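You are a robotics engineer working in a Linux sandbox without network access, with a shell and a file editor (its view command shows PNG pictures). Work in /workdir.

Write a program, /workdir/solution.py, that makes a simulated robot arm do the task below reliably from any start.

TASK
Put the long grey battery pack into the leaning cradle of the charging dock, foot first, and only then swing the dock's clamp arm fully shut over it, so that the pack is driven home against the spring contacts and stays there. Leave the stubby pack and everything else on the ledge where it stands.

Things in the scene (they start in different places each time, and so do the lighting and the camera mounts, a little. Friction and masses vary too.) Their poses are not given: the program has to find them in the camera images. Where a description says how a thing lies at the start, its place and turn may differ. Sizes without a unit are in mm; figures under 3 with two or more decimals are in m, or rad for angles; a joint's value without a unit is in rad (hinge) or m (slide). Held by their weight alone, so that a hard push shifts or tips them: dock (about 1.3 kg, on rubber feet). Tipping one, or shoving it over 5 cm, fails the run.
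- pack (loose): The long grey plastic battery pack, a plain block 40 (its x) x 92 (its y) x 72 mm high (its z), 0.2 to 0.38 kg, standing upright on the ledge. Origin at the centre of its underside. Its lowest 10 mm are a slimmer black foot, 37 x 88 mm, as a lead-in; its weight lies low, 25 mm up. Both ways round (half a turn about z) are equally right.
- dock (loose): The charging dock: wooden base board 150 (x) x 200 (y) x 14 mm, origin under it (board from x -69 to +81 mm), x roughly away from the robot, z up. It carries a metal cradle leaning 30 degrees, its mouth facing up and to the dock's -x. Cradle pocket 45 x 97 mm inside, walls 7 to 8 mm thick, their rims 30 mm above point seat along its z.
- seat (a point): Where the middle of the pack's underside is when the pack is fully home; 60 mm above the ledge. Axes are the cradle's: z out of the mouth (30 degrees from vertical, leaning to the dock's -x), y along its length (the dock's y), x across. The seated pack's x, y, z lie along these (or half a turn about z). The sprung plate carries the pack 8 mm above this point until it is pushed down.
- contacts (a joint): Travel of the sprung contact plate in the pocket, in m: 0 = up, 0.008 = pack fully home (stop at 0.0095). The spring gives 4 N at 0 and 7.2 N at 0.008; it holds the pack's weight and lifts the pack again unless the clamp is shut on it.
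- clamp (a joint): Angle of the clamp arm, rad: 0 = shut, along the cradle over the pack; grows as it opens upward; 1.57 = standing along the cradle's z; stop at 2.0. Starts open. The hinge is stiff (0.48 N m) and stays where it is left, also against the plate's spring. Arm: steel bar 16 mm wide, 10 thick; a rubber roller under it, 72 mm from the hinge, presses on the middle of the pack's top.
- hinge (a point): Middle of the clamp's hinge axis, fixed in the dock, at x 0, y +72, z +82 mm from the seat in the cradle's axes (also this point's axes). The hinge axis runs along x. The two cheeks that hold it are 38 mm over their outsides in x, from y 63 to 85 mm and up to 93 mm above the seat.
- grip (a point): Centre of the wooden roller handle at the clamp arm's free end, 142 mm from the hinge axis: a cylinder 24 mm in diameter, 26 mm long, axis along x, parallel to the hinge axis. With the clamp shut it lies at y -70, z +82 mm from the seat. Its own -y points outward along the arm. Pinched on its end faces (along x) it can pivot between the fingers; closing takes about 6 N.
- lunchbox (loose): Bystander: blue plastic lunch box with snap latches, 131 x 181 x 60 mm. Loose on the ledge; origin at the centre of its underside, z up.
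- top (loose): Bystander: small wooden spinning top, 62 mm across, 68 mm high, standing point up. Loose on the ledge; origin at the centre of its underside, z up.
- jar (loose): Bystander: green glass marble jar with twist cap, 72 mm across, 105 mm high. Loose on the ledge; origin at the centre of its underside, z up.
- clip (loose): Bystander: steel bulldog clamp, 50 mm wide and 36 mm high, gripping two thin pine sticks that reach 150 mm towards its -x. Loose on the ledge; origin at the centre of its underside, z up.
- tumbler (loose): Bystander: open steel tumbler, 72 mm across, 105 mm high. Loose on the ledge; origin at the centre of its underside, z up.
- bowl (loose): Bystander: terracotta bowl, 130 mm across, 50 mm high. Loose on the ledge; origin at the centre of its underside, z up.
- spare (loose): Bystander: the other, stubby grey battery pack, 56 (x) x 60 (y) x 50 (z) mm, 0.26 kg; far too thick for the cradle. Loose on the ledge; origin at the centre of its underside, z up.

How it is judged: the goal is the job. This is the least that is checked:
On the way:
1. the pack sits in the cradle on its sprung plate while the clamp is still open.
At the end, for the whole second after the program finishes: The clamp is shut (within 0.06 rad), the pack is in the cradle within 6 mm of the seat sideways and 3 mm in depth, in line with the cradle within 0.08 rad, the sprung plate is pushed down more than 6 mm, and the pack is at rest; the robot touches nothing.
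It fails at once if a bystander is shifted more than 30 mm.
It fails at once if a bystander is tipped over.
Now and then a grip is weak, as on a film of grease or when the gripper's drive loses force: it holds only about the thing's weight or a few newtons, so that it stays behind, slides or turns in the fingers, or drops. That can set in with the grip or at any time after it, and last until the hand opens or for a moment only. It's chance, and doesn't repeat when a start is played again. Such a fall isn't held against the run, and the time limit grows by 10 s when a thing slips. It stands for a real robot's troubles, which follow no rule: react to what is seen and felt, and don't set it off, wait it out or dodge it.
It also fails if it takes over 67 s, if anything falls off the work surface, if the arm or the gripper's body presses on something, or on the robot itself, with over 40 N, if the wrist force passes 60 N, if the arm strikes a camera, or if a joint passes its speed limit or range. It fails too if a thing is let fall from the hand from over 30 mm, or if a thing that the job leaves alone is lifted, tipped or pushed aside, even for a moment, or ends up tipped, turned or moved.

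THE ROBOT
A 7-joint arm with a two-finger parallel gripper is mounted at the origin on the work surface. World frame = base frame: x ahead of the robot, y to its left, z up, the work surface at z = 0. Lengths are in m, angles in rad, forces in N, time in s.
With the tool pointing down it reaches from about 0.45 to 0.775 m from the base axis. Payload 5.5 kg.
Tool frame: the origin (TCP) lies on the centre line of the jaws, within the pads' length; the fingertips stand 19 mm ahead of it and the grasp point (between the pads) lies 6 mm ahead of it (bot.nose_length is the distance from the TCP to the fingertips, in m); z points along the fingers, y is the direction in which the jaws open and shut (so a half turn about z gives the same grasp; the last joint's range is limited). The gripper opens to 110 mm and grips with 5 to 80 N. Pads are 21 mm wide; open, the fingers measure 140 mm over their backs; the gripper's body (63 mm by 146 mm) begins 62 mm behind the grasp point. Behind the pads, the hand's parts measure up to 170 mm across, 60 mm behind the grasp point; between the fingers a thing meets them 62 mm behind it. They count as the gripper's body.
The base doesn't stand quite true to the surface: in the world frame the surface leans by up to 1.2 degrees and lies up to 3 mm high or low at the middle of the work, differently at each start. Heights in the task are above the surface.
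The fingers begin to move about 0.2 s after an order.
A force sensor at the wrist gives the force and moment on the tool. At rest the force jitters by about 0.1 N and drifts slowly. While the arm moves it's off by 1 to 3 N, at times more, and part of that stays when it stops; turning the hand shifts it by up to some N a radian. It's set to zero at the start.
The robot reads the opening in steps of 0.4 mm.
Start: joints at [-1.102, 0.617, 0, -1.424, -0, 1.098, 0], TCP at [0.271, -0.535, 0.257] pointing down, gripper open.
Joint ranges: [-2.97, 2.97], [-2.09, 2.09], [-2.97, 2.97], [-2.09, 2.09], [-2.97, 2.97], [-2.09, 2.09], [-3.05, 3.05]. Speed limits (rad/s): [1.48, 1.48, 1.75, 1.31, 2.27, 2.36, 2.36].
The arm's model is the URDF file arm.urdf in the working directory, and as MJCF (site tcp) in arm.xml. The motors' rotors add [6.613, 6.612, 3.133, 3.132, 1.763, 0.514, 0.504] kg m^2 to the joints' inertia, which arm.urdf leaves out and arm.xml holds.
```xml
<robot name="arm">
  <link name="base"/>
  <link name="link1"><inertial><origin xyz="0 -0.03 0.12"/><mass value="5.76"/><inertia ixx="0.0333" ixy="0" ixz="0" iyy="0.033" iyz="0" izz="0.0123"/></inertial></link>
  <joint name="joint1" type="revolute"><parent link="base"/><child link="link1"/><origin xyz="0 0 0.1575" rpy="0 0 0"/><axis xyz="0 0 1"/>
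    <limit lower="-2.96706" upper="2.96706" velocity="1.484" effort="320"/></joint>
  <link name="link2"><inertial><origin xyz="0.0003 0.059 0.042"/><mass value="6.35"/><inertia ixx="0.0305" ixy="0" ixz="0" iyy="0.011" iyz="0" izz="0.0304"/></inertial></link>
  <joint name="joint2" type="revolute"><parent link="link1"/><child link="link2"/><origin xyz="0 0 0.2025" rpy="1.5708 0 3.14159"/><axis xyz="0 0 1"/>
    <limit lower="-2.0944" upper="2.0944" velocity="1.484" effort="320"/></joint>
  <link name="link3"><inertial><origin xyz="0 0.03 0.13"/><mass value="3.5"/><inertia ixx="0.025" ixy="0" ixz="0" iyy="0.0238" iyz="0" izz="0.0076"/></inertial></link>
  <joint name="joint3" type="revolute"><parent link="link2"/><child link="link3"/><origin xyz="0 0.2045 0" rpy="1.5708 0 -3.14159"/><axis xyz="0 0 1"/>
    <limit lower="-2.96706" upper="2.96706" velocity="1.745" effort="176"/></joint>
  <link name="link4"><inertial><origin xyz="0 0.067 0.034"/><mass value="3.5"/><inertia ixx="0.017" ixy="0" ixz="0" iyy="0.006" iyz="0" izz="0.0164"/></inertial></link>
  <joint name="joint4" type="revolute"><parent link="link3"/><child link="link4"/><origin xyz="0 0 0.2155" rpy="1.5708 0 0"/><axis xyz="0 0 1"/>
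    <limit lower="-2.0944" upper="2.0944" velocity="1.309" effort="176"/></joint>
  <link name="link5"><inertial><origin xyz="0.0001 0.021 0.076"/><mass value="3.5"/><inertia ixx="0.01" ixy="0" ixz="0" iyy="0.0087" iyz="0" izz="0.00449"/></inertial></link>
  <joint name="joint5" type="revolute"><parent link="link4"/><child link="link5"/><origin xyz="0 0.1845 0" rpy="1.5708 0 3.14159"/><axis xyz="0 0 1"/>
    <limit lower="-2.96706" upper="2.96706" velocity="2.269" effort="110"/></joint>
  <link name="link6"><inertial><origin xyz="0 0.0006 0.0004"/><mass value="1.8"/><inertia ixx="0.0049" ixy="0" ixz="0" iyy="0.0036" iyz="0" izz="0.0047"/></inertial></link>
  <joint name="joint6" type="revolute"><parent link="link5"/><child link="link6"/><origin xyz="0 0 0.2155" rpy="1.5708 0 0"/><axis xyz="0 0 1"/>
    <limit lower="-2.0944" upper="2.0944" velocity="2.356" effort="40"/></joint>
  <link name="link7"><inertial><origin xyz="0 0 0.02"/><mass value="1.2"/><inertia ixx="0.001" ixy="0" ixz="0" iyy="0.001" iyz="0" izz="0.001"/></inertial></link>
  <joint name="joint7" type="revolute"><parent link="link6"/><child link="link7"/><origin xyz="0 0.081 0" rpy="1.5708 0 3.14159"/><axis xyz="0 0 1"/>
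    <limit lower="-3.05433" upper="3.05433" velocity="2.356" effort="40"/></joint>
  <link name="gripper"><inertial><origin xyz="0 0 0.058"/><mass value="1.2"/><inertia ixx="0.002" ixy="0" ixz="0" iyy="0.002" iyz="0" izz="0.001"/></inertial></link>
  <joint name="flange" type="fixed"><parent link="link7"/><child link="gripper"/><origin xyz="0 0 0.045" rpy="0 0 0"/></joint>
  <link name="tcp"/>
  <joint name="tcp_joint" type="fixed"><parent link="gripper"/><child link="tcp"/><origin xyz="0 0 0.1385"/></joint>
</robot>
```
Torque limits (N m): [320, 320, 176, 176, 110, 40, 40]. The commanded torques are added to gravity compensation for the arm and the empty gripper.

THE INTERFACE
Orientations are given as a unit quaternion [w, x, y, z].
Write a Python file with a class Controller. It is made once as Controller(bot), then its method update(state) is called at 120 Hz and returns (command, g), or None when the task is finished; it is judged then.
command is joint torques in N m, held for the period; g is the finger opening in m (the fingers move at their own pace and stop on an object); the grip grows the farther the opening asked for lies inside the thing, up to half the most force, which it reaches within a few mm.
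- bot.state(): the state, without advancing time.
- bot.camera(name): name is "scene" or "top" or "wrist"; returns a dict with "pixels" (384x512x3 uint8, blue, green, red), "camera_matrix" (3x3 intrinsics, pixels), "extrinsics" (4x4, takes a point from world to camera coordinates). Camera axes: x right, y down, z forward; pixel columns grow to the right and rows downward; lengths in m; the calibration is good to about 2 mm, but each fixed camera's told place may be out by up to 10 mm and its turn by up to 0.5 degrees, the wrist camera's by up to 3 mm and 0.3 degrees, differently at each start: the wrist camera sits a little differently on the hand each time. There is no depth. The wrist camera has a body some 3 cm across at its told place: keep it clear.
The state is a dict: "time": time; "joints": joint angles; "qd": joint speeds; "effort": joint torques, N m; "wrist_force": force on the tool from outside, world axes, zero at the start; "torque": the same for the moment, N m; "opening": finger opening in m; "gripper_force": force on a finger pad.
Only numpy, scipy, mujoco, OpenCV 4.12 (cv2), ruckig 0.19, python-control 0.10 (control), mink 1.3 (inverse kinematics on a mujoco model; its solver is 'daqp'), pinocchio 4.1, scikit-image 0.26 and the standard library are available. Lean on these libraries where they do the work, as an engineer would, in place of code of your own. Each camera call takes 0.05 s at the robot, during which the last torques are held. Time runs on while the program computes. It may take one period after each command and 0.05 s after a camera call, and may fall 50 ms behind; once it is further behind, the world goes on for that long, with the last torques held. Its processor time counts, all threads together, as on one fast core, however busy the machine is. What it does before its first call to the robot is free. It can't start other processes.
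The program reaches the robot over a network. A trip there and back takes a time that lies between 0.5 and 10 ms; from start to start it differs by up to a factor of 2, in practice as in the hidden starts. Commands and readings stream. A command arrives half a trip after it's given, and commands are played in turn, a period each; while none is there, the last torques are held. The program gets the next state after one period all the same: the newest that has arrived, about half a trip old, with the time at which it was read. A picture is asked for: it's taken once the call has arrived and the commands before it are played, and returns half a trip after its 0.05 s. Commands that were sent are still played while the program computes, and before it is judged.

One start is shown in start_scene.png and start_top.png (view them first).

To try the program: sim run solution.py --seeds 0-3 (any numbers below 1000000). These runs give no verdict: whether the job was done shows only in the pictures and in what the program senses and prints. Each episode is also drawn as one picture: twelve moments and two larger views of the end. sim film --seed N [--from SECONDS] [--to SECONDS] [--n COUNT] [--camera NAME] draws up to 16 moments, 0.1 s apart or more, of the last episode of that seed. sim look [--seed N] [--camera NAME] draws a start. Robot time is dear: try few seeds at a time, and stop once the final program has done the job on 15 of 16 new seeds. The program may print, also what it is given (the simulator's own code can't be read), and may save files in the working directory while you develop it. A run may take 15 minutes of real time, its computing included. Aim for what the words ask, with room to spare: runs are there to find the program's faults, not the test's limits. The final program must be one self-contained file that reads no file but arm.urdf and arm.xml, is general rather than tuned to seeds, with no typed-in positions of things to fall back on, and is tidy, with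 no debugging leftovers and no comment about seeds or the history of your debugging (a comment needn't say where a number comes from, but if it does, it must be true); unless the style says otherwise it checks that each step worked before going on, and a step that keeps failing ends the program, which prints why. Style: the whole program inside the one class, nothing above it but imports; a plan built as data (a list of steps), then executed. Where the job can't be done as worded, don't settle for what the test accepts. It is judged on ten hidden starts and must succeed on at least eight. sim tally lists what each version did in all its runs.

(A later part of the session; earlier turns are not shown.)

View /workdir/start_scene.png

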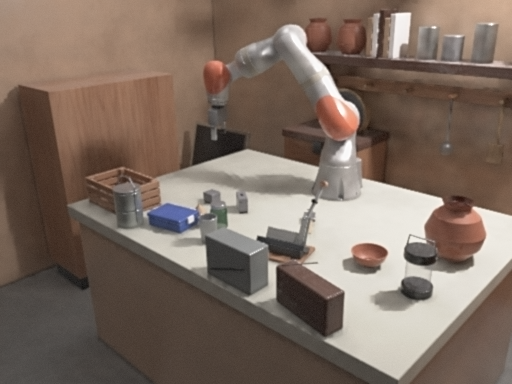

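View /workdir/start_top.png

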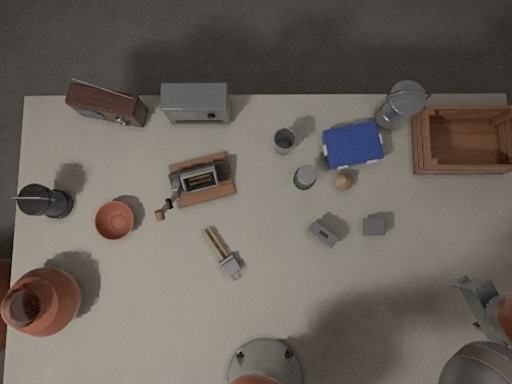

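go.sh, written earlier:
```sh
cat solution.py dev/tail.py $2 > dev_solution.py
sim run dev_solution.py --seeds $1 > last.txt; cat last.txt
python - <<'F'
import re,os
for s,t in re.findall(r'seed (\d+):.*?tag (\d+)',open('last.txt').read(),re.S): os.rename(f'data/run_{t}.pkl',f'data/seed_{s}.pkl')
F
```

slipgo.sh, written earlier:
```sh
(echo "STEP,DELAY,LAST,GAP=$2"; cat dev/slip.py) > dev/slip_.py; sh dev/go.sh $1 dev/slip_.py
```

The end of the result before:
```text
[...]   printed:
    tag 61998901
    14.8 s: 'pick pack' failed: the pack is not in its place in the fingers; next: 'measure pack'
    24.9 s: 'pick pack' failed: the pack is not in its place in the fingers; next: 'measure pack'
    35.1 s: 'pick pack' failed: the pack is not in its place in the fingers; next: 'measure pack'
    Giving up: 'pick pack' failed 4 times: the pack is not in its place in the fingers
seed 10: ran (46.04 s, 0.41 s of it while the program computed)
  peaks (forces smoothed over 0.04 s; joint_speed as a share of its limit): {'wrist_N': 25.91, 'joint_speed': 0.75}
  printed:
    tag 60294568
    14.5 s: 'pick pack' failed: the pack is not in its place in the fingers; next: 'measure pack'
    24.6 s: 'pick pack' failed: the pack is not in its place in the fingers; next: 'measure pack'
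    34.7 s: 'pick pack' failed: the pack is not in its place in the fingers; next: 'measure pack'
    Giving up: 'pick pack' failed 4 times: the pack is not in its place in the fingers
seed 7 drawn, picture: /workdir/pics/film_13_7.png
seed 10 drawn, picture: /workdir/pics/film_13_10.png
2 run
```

```bash
cd /workdir; PYTHONPATH=dev python - <<'E'
from ed import F
f=F()
f.rep("for match in own), 10)","for match in own), 4)")
f.rep("self._raised(place, -0.01), 0.03, limit=5","self._raised(place, -0.01), 0.018, limit=4")
f.save()
E
cat > dev/t4.py <<'E'
from off import *
import glob
for fn in sorted(glob.glob('data/seed_*.pkl')):
    seed=fn[10:-4]
    if sys.argv[1:] and seed not in sys.argv[1:]: continue
    S,L,N=load(seed); seen=set()
    for s in S:
        if not s['holding'] or s['step'] in seen: continue
        seen.add(s['step']); out=[]
        for d in (0,.002,.005,.012,.02):
            c=new(); c.poses=dict(s['poses']); c.holding=True; c.jaws=0; P=c.poses['pack']; c.poses['pack']=P@c._pose((0,0,d)); M=[]
            def sh(*a): return c._make_view(s['c'],s['shot'],s['tool'],s['op']); yield
            r0=c._refine
            def rf(*a):
                r=yield from r0(*a); M.append(r); return r
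            c._shoot=sh; c._refine=rf
            try: run(c._check_hold(1)); e=(np.linalg.inv(P)@c.poses['pack'])[1:3,3]*1e3; out.append(f"{len(M)}:{e[0]:.1f},{e[1]:.1f}"+(f" ({M[0]['pack']:.2f} {M[0]['label']:.2f})" if d==0 else ''))
            except RuntimeError: out.append('FAIL')
        print(seed,s['step'][:5],' | '.join(out))
E
python dev/t4.py
```

```text
1 pick  1:0.0,-0.3 (1.00 1.00) | 1:0.0,-0.2 | 1:-0.0,0.3 | 2:-0.0,-0.6 | 2:-0.0,-0.6
1 carry 1:-0.2,0.8 (1.00 1.00) | 1:-0.2,0.9 | 1:-0.2,1.2 | 2:-0.0,1.2 | 2:-0.0,1.2
1 inser 1:0.1,-0.1 (1.00 1.00) | 1:0.0,0.0 | 1:0.0,0.2 | 2:0.0,-0.1 | 2:0.0,-0.1
10 pick  1:0.7,-1.0 (0.98 1.00) | 1:0.7,-0.9 | 1:0.7,-0.6 | 2:0.9,-0.5 | 2:0.9,-0.5
1a pick  1:0.2,-0.5 (0.97 1.00) | 1:0.2,-0.4 | 1:0.1,0.4 | 2:0.2,-0.4 | 2:0.2,-0.4
2 pick  1:0.3,0.6 (1.00 1.00) | 1:0.3,0.7 | 1:0.3,0.9 | 1:0.1,12.4 | 2:0.4,0.9
2 carry 1:-0.0,-0.3 (0.93 1.00) | 1:-0.0,-0.3 | 1:-0.0,-0.1 | 2:-0.1,-0.5 | 2:-0.1,-0.5
2 inser 1:-0.1,-0.2 (0.89 1.00) | 1:-0.1,-0.1 | 1:-0.1,0.1 | 2:-0.3,-0.6 | 2:-0.3,-0.6
4 pick  1:-0.1,0.6 (0.88 1.00) | 1:-0.1,0.8 | 2:-0.2,0.5 | 2:-0.2,0.5 | 2:-0.2,0.5
4 carry 1:-0.1,0.2 (0.98 1.00) | 1:-0.1,0.3 | 1:-0.1,0.4 | 2:-0.1,0.1 | 2:-0.1,0.1
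4 inser 1:-0.1,0.1 (0.98 1.00) | 1:-0.1,0.2 | 1:-0.1,0.3 | 2:-0.1,0.0 | 2:-0.1,0.0
7 pick  1:0.2,-0.1 (0.97 1.00) | 1:0.2,0.1 | 1:0.2,0.4 | 2:0.1,-0.4 | 2:0.1,-0.4
```

```bash
cd /workdir; sed -i 's/            if min(match.values()) > 0.6:/            if min(match.values()) > (0.82 if turn is None else 0.6):/' solution.py; python dev/t4.py 2; sh dev/slipgo.sh 7,10 "'carry pack',0.3,0.4,0.042"; python dev/show.py 10 | tail -n +9; cp m.png m2.png; python dev/show.py 7 | tail -n +9
```

View /workdir/m.png

```text
2 pick  1:0.3,0.6 (1.00 1.00) | 1:0.3,0.7 | 1:0.3,0.9 | 2:0.4,0.9 | 2:0.4,0.9
2 carry 1:-0.0,-0.3 (0.93 1.00) | 1:-0.0,-0.3 | 1:-0.0,-0.1 | 2:-0.1,-0.5 | 2:-0.1,-0.5
2 inser 1:-0.1,-0.2 (0.89 1.00) | 1:-0.1,-0.1 | 1:-0.1,0.1 | 2:-0.3,-0.6 | 2:-0.3,-0.6
seed 7: ran (53.44 s, 0.43 s of it while the program computed)
  peaks (forces smoothed over 0.04 s; joint_speed as a share of its limit): {'wrist_N': 20.8, 'joint_speed': 0.75}
  printed:
    tag 61998901
    16.4 s: 'carry pack' failed: the pack slipped out of the fingers; next: 'check seating'
    29.8 s: 'check clamp' failed: the pack is not driven home; next: 'shut clamp'
    37.2 s: 'check clamp' failed: the pack is not driven home; next: 'shut clamp'
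    44.7 s: 'check clamp' failed: the pack is not driven home; next: 'shut clamp'
    Giving up: 'check clamp' failed 4 times: the pack is not driven home
seed 10: ran (30.74 s, 0.37 s of it while the program computed)
  peaks (forces smoothed over 0.04 s; joint_speed as a share of its limit): {'wrist_N': 21.94, 'joint_speed': 0.75}
  printed:
    tag 60294568
    16.2 s: 'carry pack' failed: the pack slipped out of the fingers; next: 'check seating'
    Done: the pack is home and the clamp is shut.
seed 7 drawn, picture: /workdir/pics/film_15_7.png
seed 10 drawn, picture: /workdir/pics/film_15_10.png
2 run
10.11 {'pack': 0.94, 'label': 1.0} pack [ 441.9  -347.41    0.27    0.21   -0.21   40.62] 
10.11 == stand pack up
10.11 == pick pack
10.16 tilt -0.0 slack 0.0
13.76 {'pack': 0.97, 'label': 1.0} pack [   0.87    0.25   59.93 -179.83   -0.     90.  ] 
14.83 == carry pack
16.22 FAIL the pack slipped out of the fingers
16.22 == check seating
17.91 {'dock': 1.0} dock [606.35 120.91   1.02   0.39   0.74 -12.08] 
17.96 {'dock': 1.0, 'cradle': 0.91} dock [606.45 121.3    1.02   0.39   0.74 -12.13] 
18.11 {'clamp': 0.78} clamp [   0.     0.     0.  -106.8    0.     0. ] 
18.26 {'pack': 0.55, 'label': 0.33} pack [604.52 122.13  64.64   1.14 -28.91 -11.73] [-0.7   0.83  4.55  1.    0.35  0.54]
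18.26 == shut clamp
27.49 == check clamp
29.09 {'dock': 0.96} dock [605.95 121.48   1.03   0.39   0.74 -11.95] 
29.14 {'dock': 0.93, 'cradle': 0.84} dock [605.78 121.46   1.03   0.39   0.74 -11.93] 
29.29 {'clamp': 0.9} clamp [0.   0.   0.   0.39 0.   0.  ] 
29.44 {'pack': 0.6, 'label': 0.0} pack [607.08 121.44  58.64   0.63 -29.06 -12.39] [-0.73  0.64 -2.33  0.07  0.19 -0.21]
10.23 {'pack': 0.91, 'label': 1.0} pack [ 503.48 -298.46   -4.36    0.26   -1.26   54.15] 
10.23 == stand pack up
10.23 == pick pack
10.28 tilt -0.0 slack 0.0
13.95 {'pack': 0.98, 'label': 1.0} pack [  0.16  -0.07  58.92 179.86  -0.    90.  ] 
15.03 == carry pack
16.42 FAIL the pack slipped out of the fingers
16.42 == check seating
18.16 {'dock': 1.0} dock [620.01 186.67   3.91   1.1   -0.39  -9.33] 
18.21 {'dock': 1.0, 'cradle': 0.9} dock [620.04 187.06   3.91   1.1   -0.39  -9.29] 
18.36 {'clamp': 0.82} clamp [   0.      0.      0.   -100.55    0.      0.  ] 
18.51 {'pack': 0.52, 'label': 0.5} pack [615.4  187.09  69.26   1.45 -30.07 -10.66] [-0.9   0.54  6.73 -0.19  0.3  -0.64]
18.51 == shut clamp
27.87 == check clamp
29.45 {'dock': 0.94} dock [619.43 186.07   3.89   1.1   -0.4   -8.85] 
29.50 {'dock': 0.91, 'cradle': 0.9} dock [619.45 186.03   3.89   1.1   -0.4   -8.79] 
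29.65 {'clamp': 0.82} clamp [0.   0.   0.   0.09 0.   0.  ] 
29.80 {'pack': 0.72, 'label': 0.0} pack [614.76 187.07  68.51   1.77 -30.3   -9.66] [-1.44  1.55  6.19  0.38  0.09 -0.2 ]
29.80 FAIL the pack is not driven home
29.80 == shut clamp
35.30 == check clamp
36.88 {'dock': 1.0} dock [619.42 185.83   3.89   1.1   -0.4   -8.7 ] 
36.92 {'dock': 0.98, 'cradle': 0.93} dock [619.38 185.77   3.89   1.1   -0.4   -8.77] 
37.08 {'clamp': 0.79} clamp [ 0.    0.    0.   -0.03  0.    0.  ] 
37.23 {'pack': 0.57, 'label': 0.0} pack [614.5  183.68  66.03   1.93 -30.63  -9.78] [-2.41 -1.62  3.96  0.47 -0.25 -0.32]
37.23 FAIL the pack is not driven home
37.23 == shut clamp
42.76 == check clamp
44.33 {'dock': 0.99} dock [619.52 186.29   3.9    1.1   -0.4   -8.77] 
44.38 {'dock': 0.97, 'cradle': 0.94} dock [619.48 186.29   3.9    1.1   -0.4   -8.71] 
44.53 {'clamp': 0.82} clamp [ 0.    0.    0.   -0.09  0.    0.  ] 
44.68 {'pack': 0.67, 'label': 0.0} pack [615.05 187.43  67.5    1.41 -30.45  -9.46] [-1.75  1.68  5.19  0.08 -0.05 -0.09]
44.68 FAIL the pack is not driven home
44.68 == shut clamp
50.22 == check clamp
51.79 {'dock': 1.0} dock [619.46 186.1    3.89   1.1   -0.4   -8.73] 
51.84 {'dock': 0.98, 'cradle': 0.96} dock [619.4  186.05   3.89   1.1   -0.4   -8.79] 
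51.99 {'clamp': 0.78} clamp [ 0.    0.    0.   -0.03  0.    0.  ] 
52.14 {'pack': 0.75, 'label': 0.0} pack [615.07 186.55  68.37   1.42 -30.37  -9.59] [-1.13  1.07  5.85  0.06  0.02 -0.15]
52.14 FAIL the pack is not driven home
```

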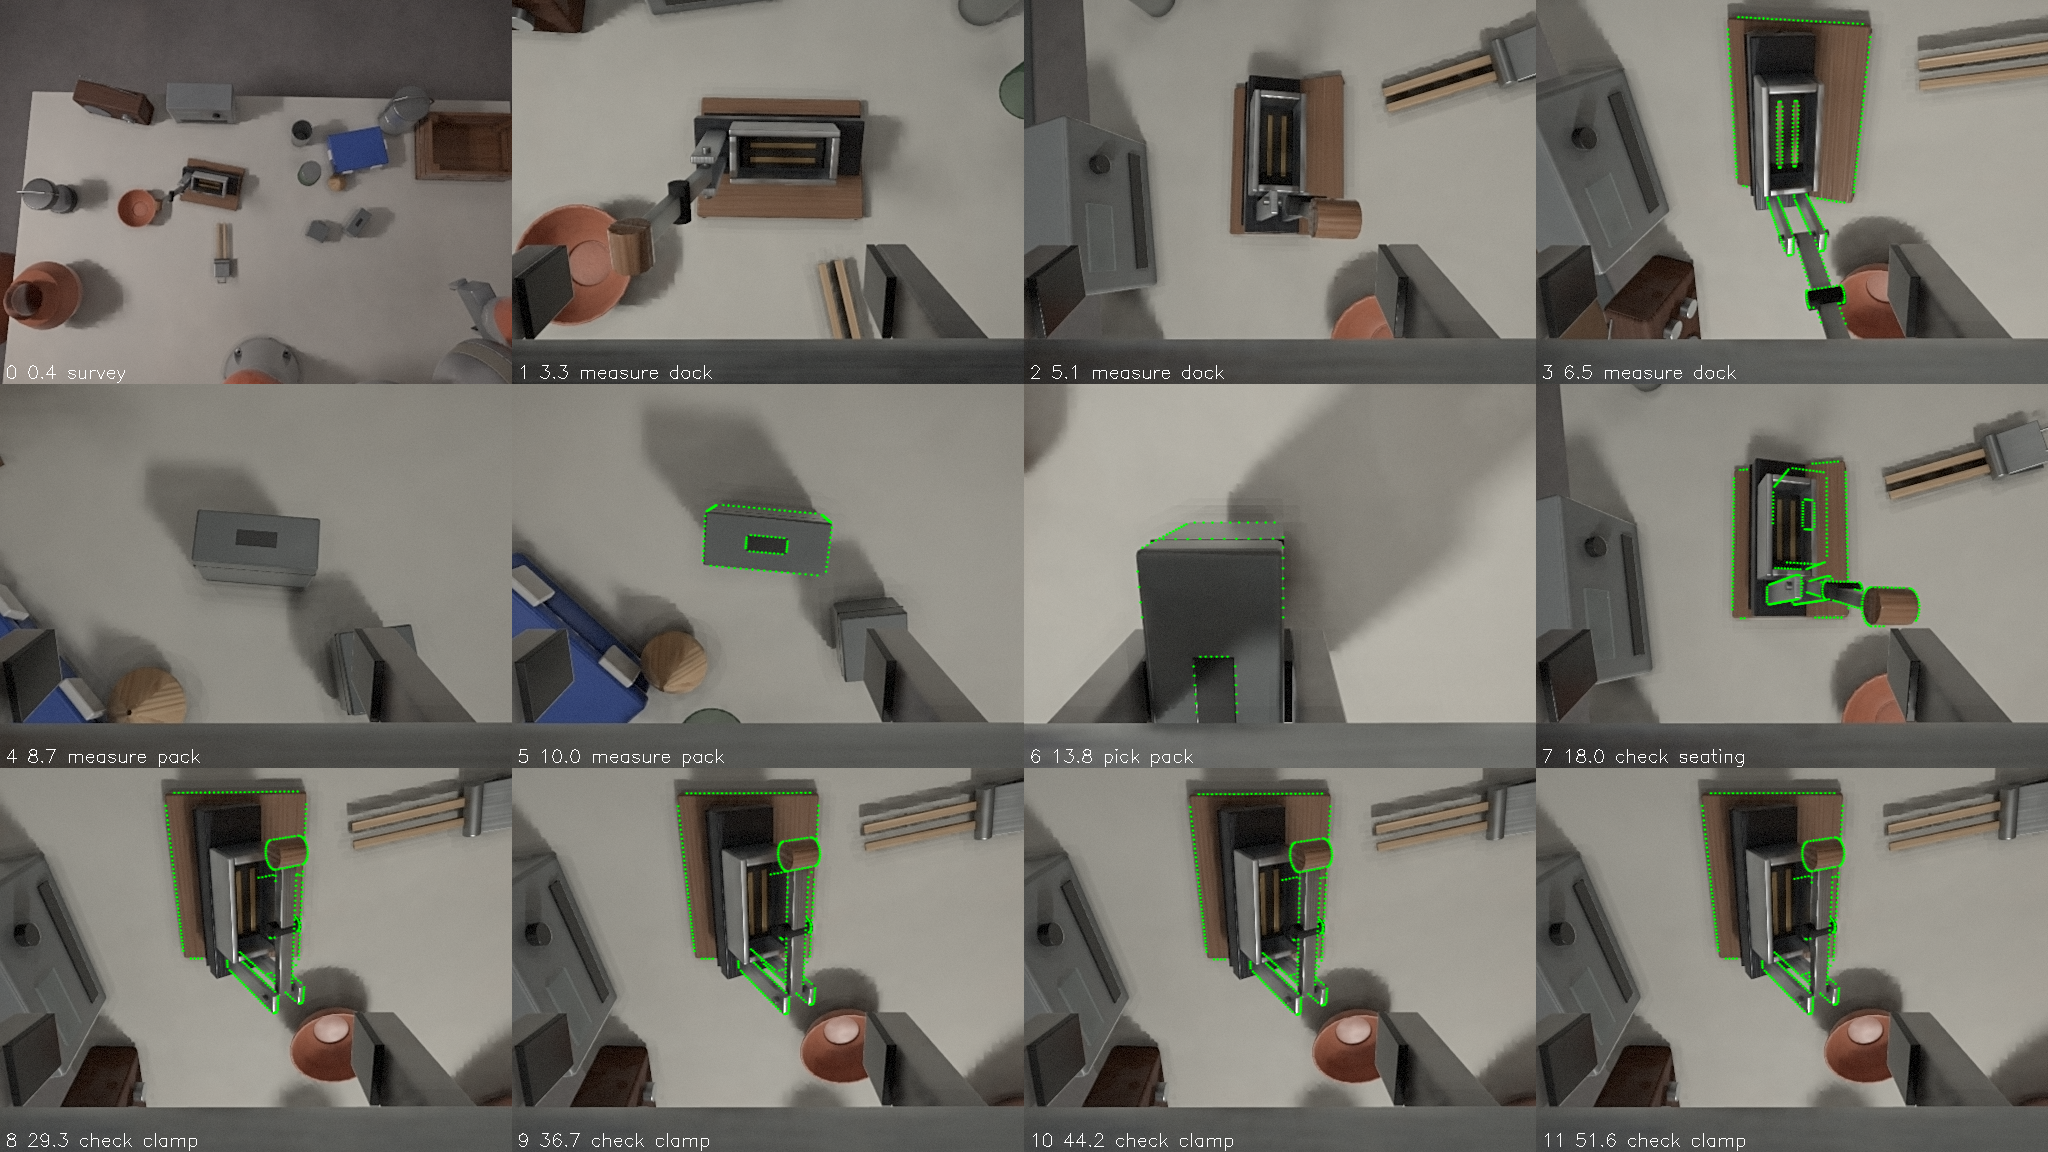

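```bash
cd /workdir; PYTHONPATH=dev python - <<'E'
from ed import F
f=F()
f.rep('''        height = yield from self._seated_height(view, self.PLATE_HEIGHT)
''','''        height = yield from self._seated_height(view, self.PLATE_HEIGHT, self.PACK)
''')
f.rep("self._seated_height(view, 0.0)",'self._seated_height(view, 0.0, ["pack"])')
f.fn('_seated_height','''
    def _seated_height(self, view, expected, bodies):
        """Checks that the pack is in line in the cradle; returns its height above the seat."""
        cradle = self._frame("cradle")
        strips = itertools.product((-0.008, 0.008), np.linspace(-0.03, 0.03, 9), [self.PLATE_HEIGHT])
        brass, _ = self._looks_warm(view, self._apply(cradle[None], list(strips)))
        self._require(brass.mean() < 0.25, "the cradle's contacts are bare")
        self.poses["pack"] = cradle @ self._pose((-0.002, 0, expected))
        free = {"pack": [0.002, 0.003, 0.005, 0.02, 0.02, 0.02]}
        match = yield from self._refine([view], bodies, free, (5, 3, 2))
        pack = np.linalg.inv(cradle) @ self.poses["pack"]
        askew = Rotation.from_matrix(pack[:3, :3]).magnitude()
        self._require(min(match.values()) > 0.6 and askew < 0.1 and np.linalg.norm(pack[:2, 3]) < 0.006,
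                      "the pack is not in line in the cradle")
        return pack[2, 3]

    def _looks_warm(self, view, points):
        """For rows of world points: whether they look like wood or brass, and whether they are in view."""
        pixels = self._project(view, points).astype(np.float32)
        light, warm = cv2.split(cv2.remap(view["image"], pixels, None, cv2.INTER_LINEAR))
        return warm > 0.2 * light, cv2.remap(view["clear"], pixels, None, cv2.INTER_NEAREST)
''')
f.rep('''        pixels = self._project(view, self._apply(frames, handle + bar)).astype(np.float32)
        light, warm = cv2.split(cv2.remap(view["image"], pixels, None, cv2.INTER_LINEAR))
        wooden, seen = warm > 0.2 * light, cv2.remap(view["clear"], pixels, None, cv2.INTER_NEAREST)
''','''        wooden, seen = self._looks_warm(view, self._apply(frames, handle + bar))
''')
f.save()
E
sh dev/slipgo.sh 7,10 "'carry pack',0.3,0.4,0.042"; python dev/show.py 10 | tail -n +16; cp m.png m2.png; python dev/show.py 7 | tail -n +16
```

View /workdir/m.png

```text
seed 7: stopped at 7.17 s: the program stopped with an error, or used up its computing time (7.17 s, 0.37 s of it while the program computed)
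  peaks (forces smoothed over 0.04 s; joint_speed as a share of its limit): {'wrist_N': 5.28, 'joint_speed': 0.74}
  printed:
    Traceback (most recent call last):
      File "/workdir/dev_solution.py", line 1068, in update
        r=super().update(st)
      File "/workdir/dev_solution.py", line 1056, in update
        r=super().update(st)
      File "/workdir/dev_solution.py", line 132, in update
        next(self.program)
        ~~~~^^^^^^^^^^^^^^
      File "/workdir/dev_solution.py", line 144, in _execute
        yield from getattr(self, method)()
      File "/workdir/dev_solution.py", line 1029, in wrap
        try: yield from f()
             ^^^^^^^^^^^^^^
      File "/workdir/dev_solution.py", line 176, in _measure_dock
        yield from self._find_clamp(views)
      File "/workdir/dev_solution.py", line 719, in _find_clamp
        scores = sum(self._outline_scores(view, "clamp", hinge @ swings)
      File "/workdir/dev_solution.py", line 720, in <genexpr>
        + 25 * self._handle_scores(view, hinge @ swings) for view in views)
               ~~~~~~~~~~~~~~~~~~~^^^^^^^^^^^^^^^^^^^^^^
      File "/workdir/dev_solution.py", line 730, in _handle_scores
        wrong = np.where(seen, wooden != (np.arange(pixels.shape[1]) < len(handle)), 0.15)
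                                                    ^^^^^^
    NameError: name 'pixels' is not defined
    tag 61998901
seed 10: stopped at 7.06 s: the program stopped with an error, or used up its computing time (7.06 s, 0.33 s of it while the program computed)
  peaks (forces smoothed over 0.04 s; joint_speed as a share of its limit): {'wrist_N': 5.3, 'joint_speed': 0.74}
  printed:
    Traceback (most recent call last):
      File "/workdir/dev_solution.py", line 1068, in update
        r=super().update(st)
      File "/workdir/dev_solution.py", line 1056, in update
        r=super().update(st)
      File "/workdir/dev_solution.py", line 132, in update
        next(self.program)
        ~~~~^^^^^^^^^^^^^^
      File "/workdir/dev_solution.py", line 144, in _execute
        yield from getattr(self, method)()
      File "/workdir/dev_solution.py", line 1029, in wrap
        try: yield from f()
             ^^^^^^^^^^^^^^
      File "/workdir/dev_solution.py", line 176, in _measure_dock
        yield from self._find_clamp(views)
      File "/workdir/dev_solution.py", line 719, in _find_clamp
        scores = sum(self._outline_scores(view, "clamp", hinge @ swings)
      File "/workdir/dev_solution.py", line 720, in <genexpr>
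        + 25 * self._handle_scores(view, hinge @ swings) for view in views)
               ~~~~~~~~~~~~~~~~~~~^^^^^^^^^^^^^^^^^^^^^^
      File "/workdir/dev_solution.py", line 730, in _handle_scores
        wrong = np.where(seen, wooden != (np.arange(pixels.shape[1]) < len(handle)), 0.15)
                                                    ^^^^^^
    NameError: name 'pixels' is not defined
    tag 60294568
seed 7 drawn, picture: /workdir/pics/film_17_7.png
seed 10 drawn, picture: /workdir/pics/film_17_10.png
2 run
```

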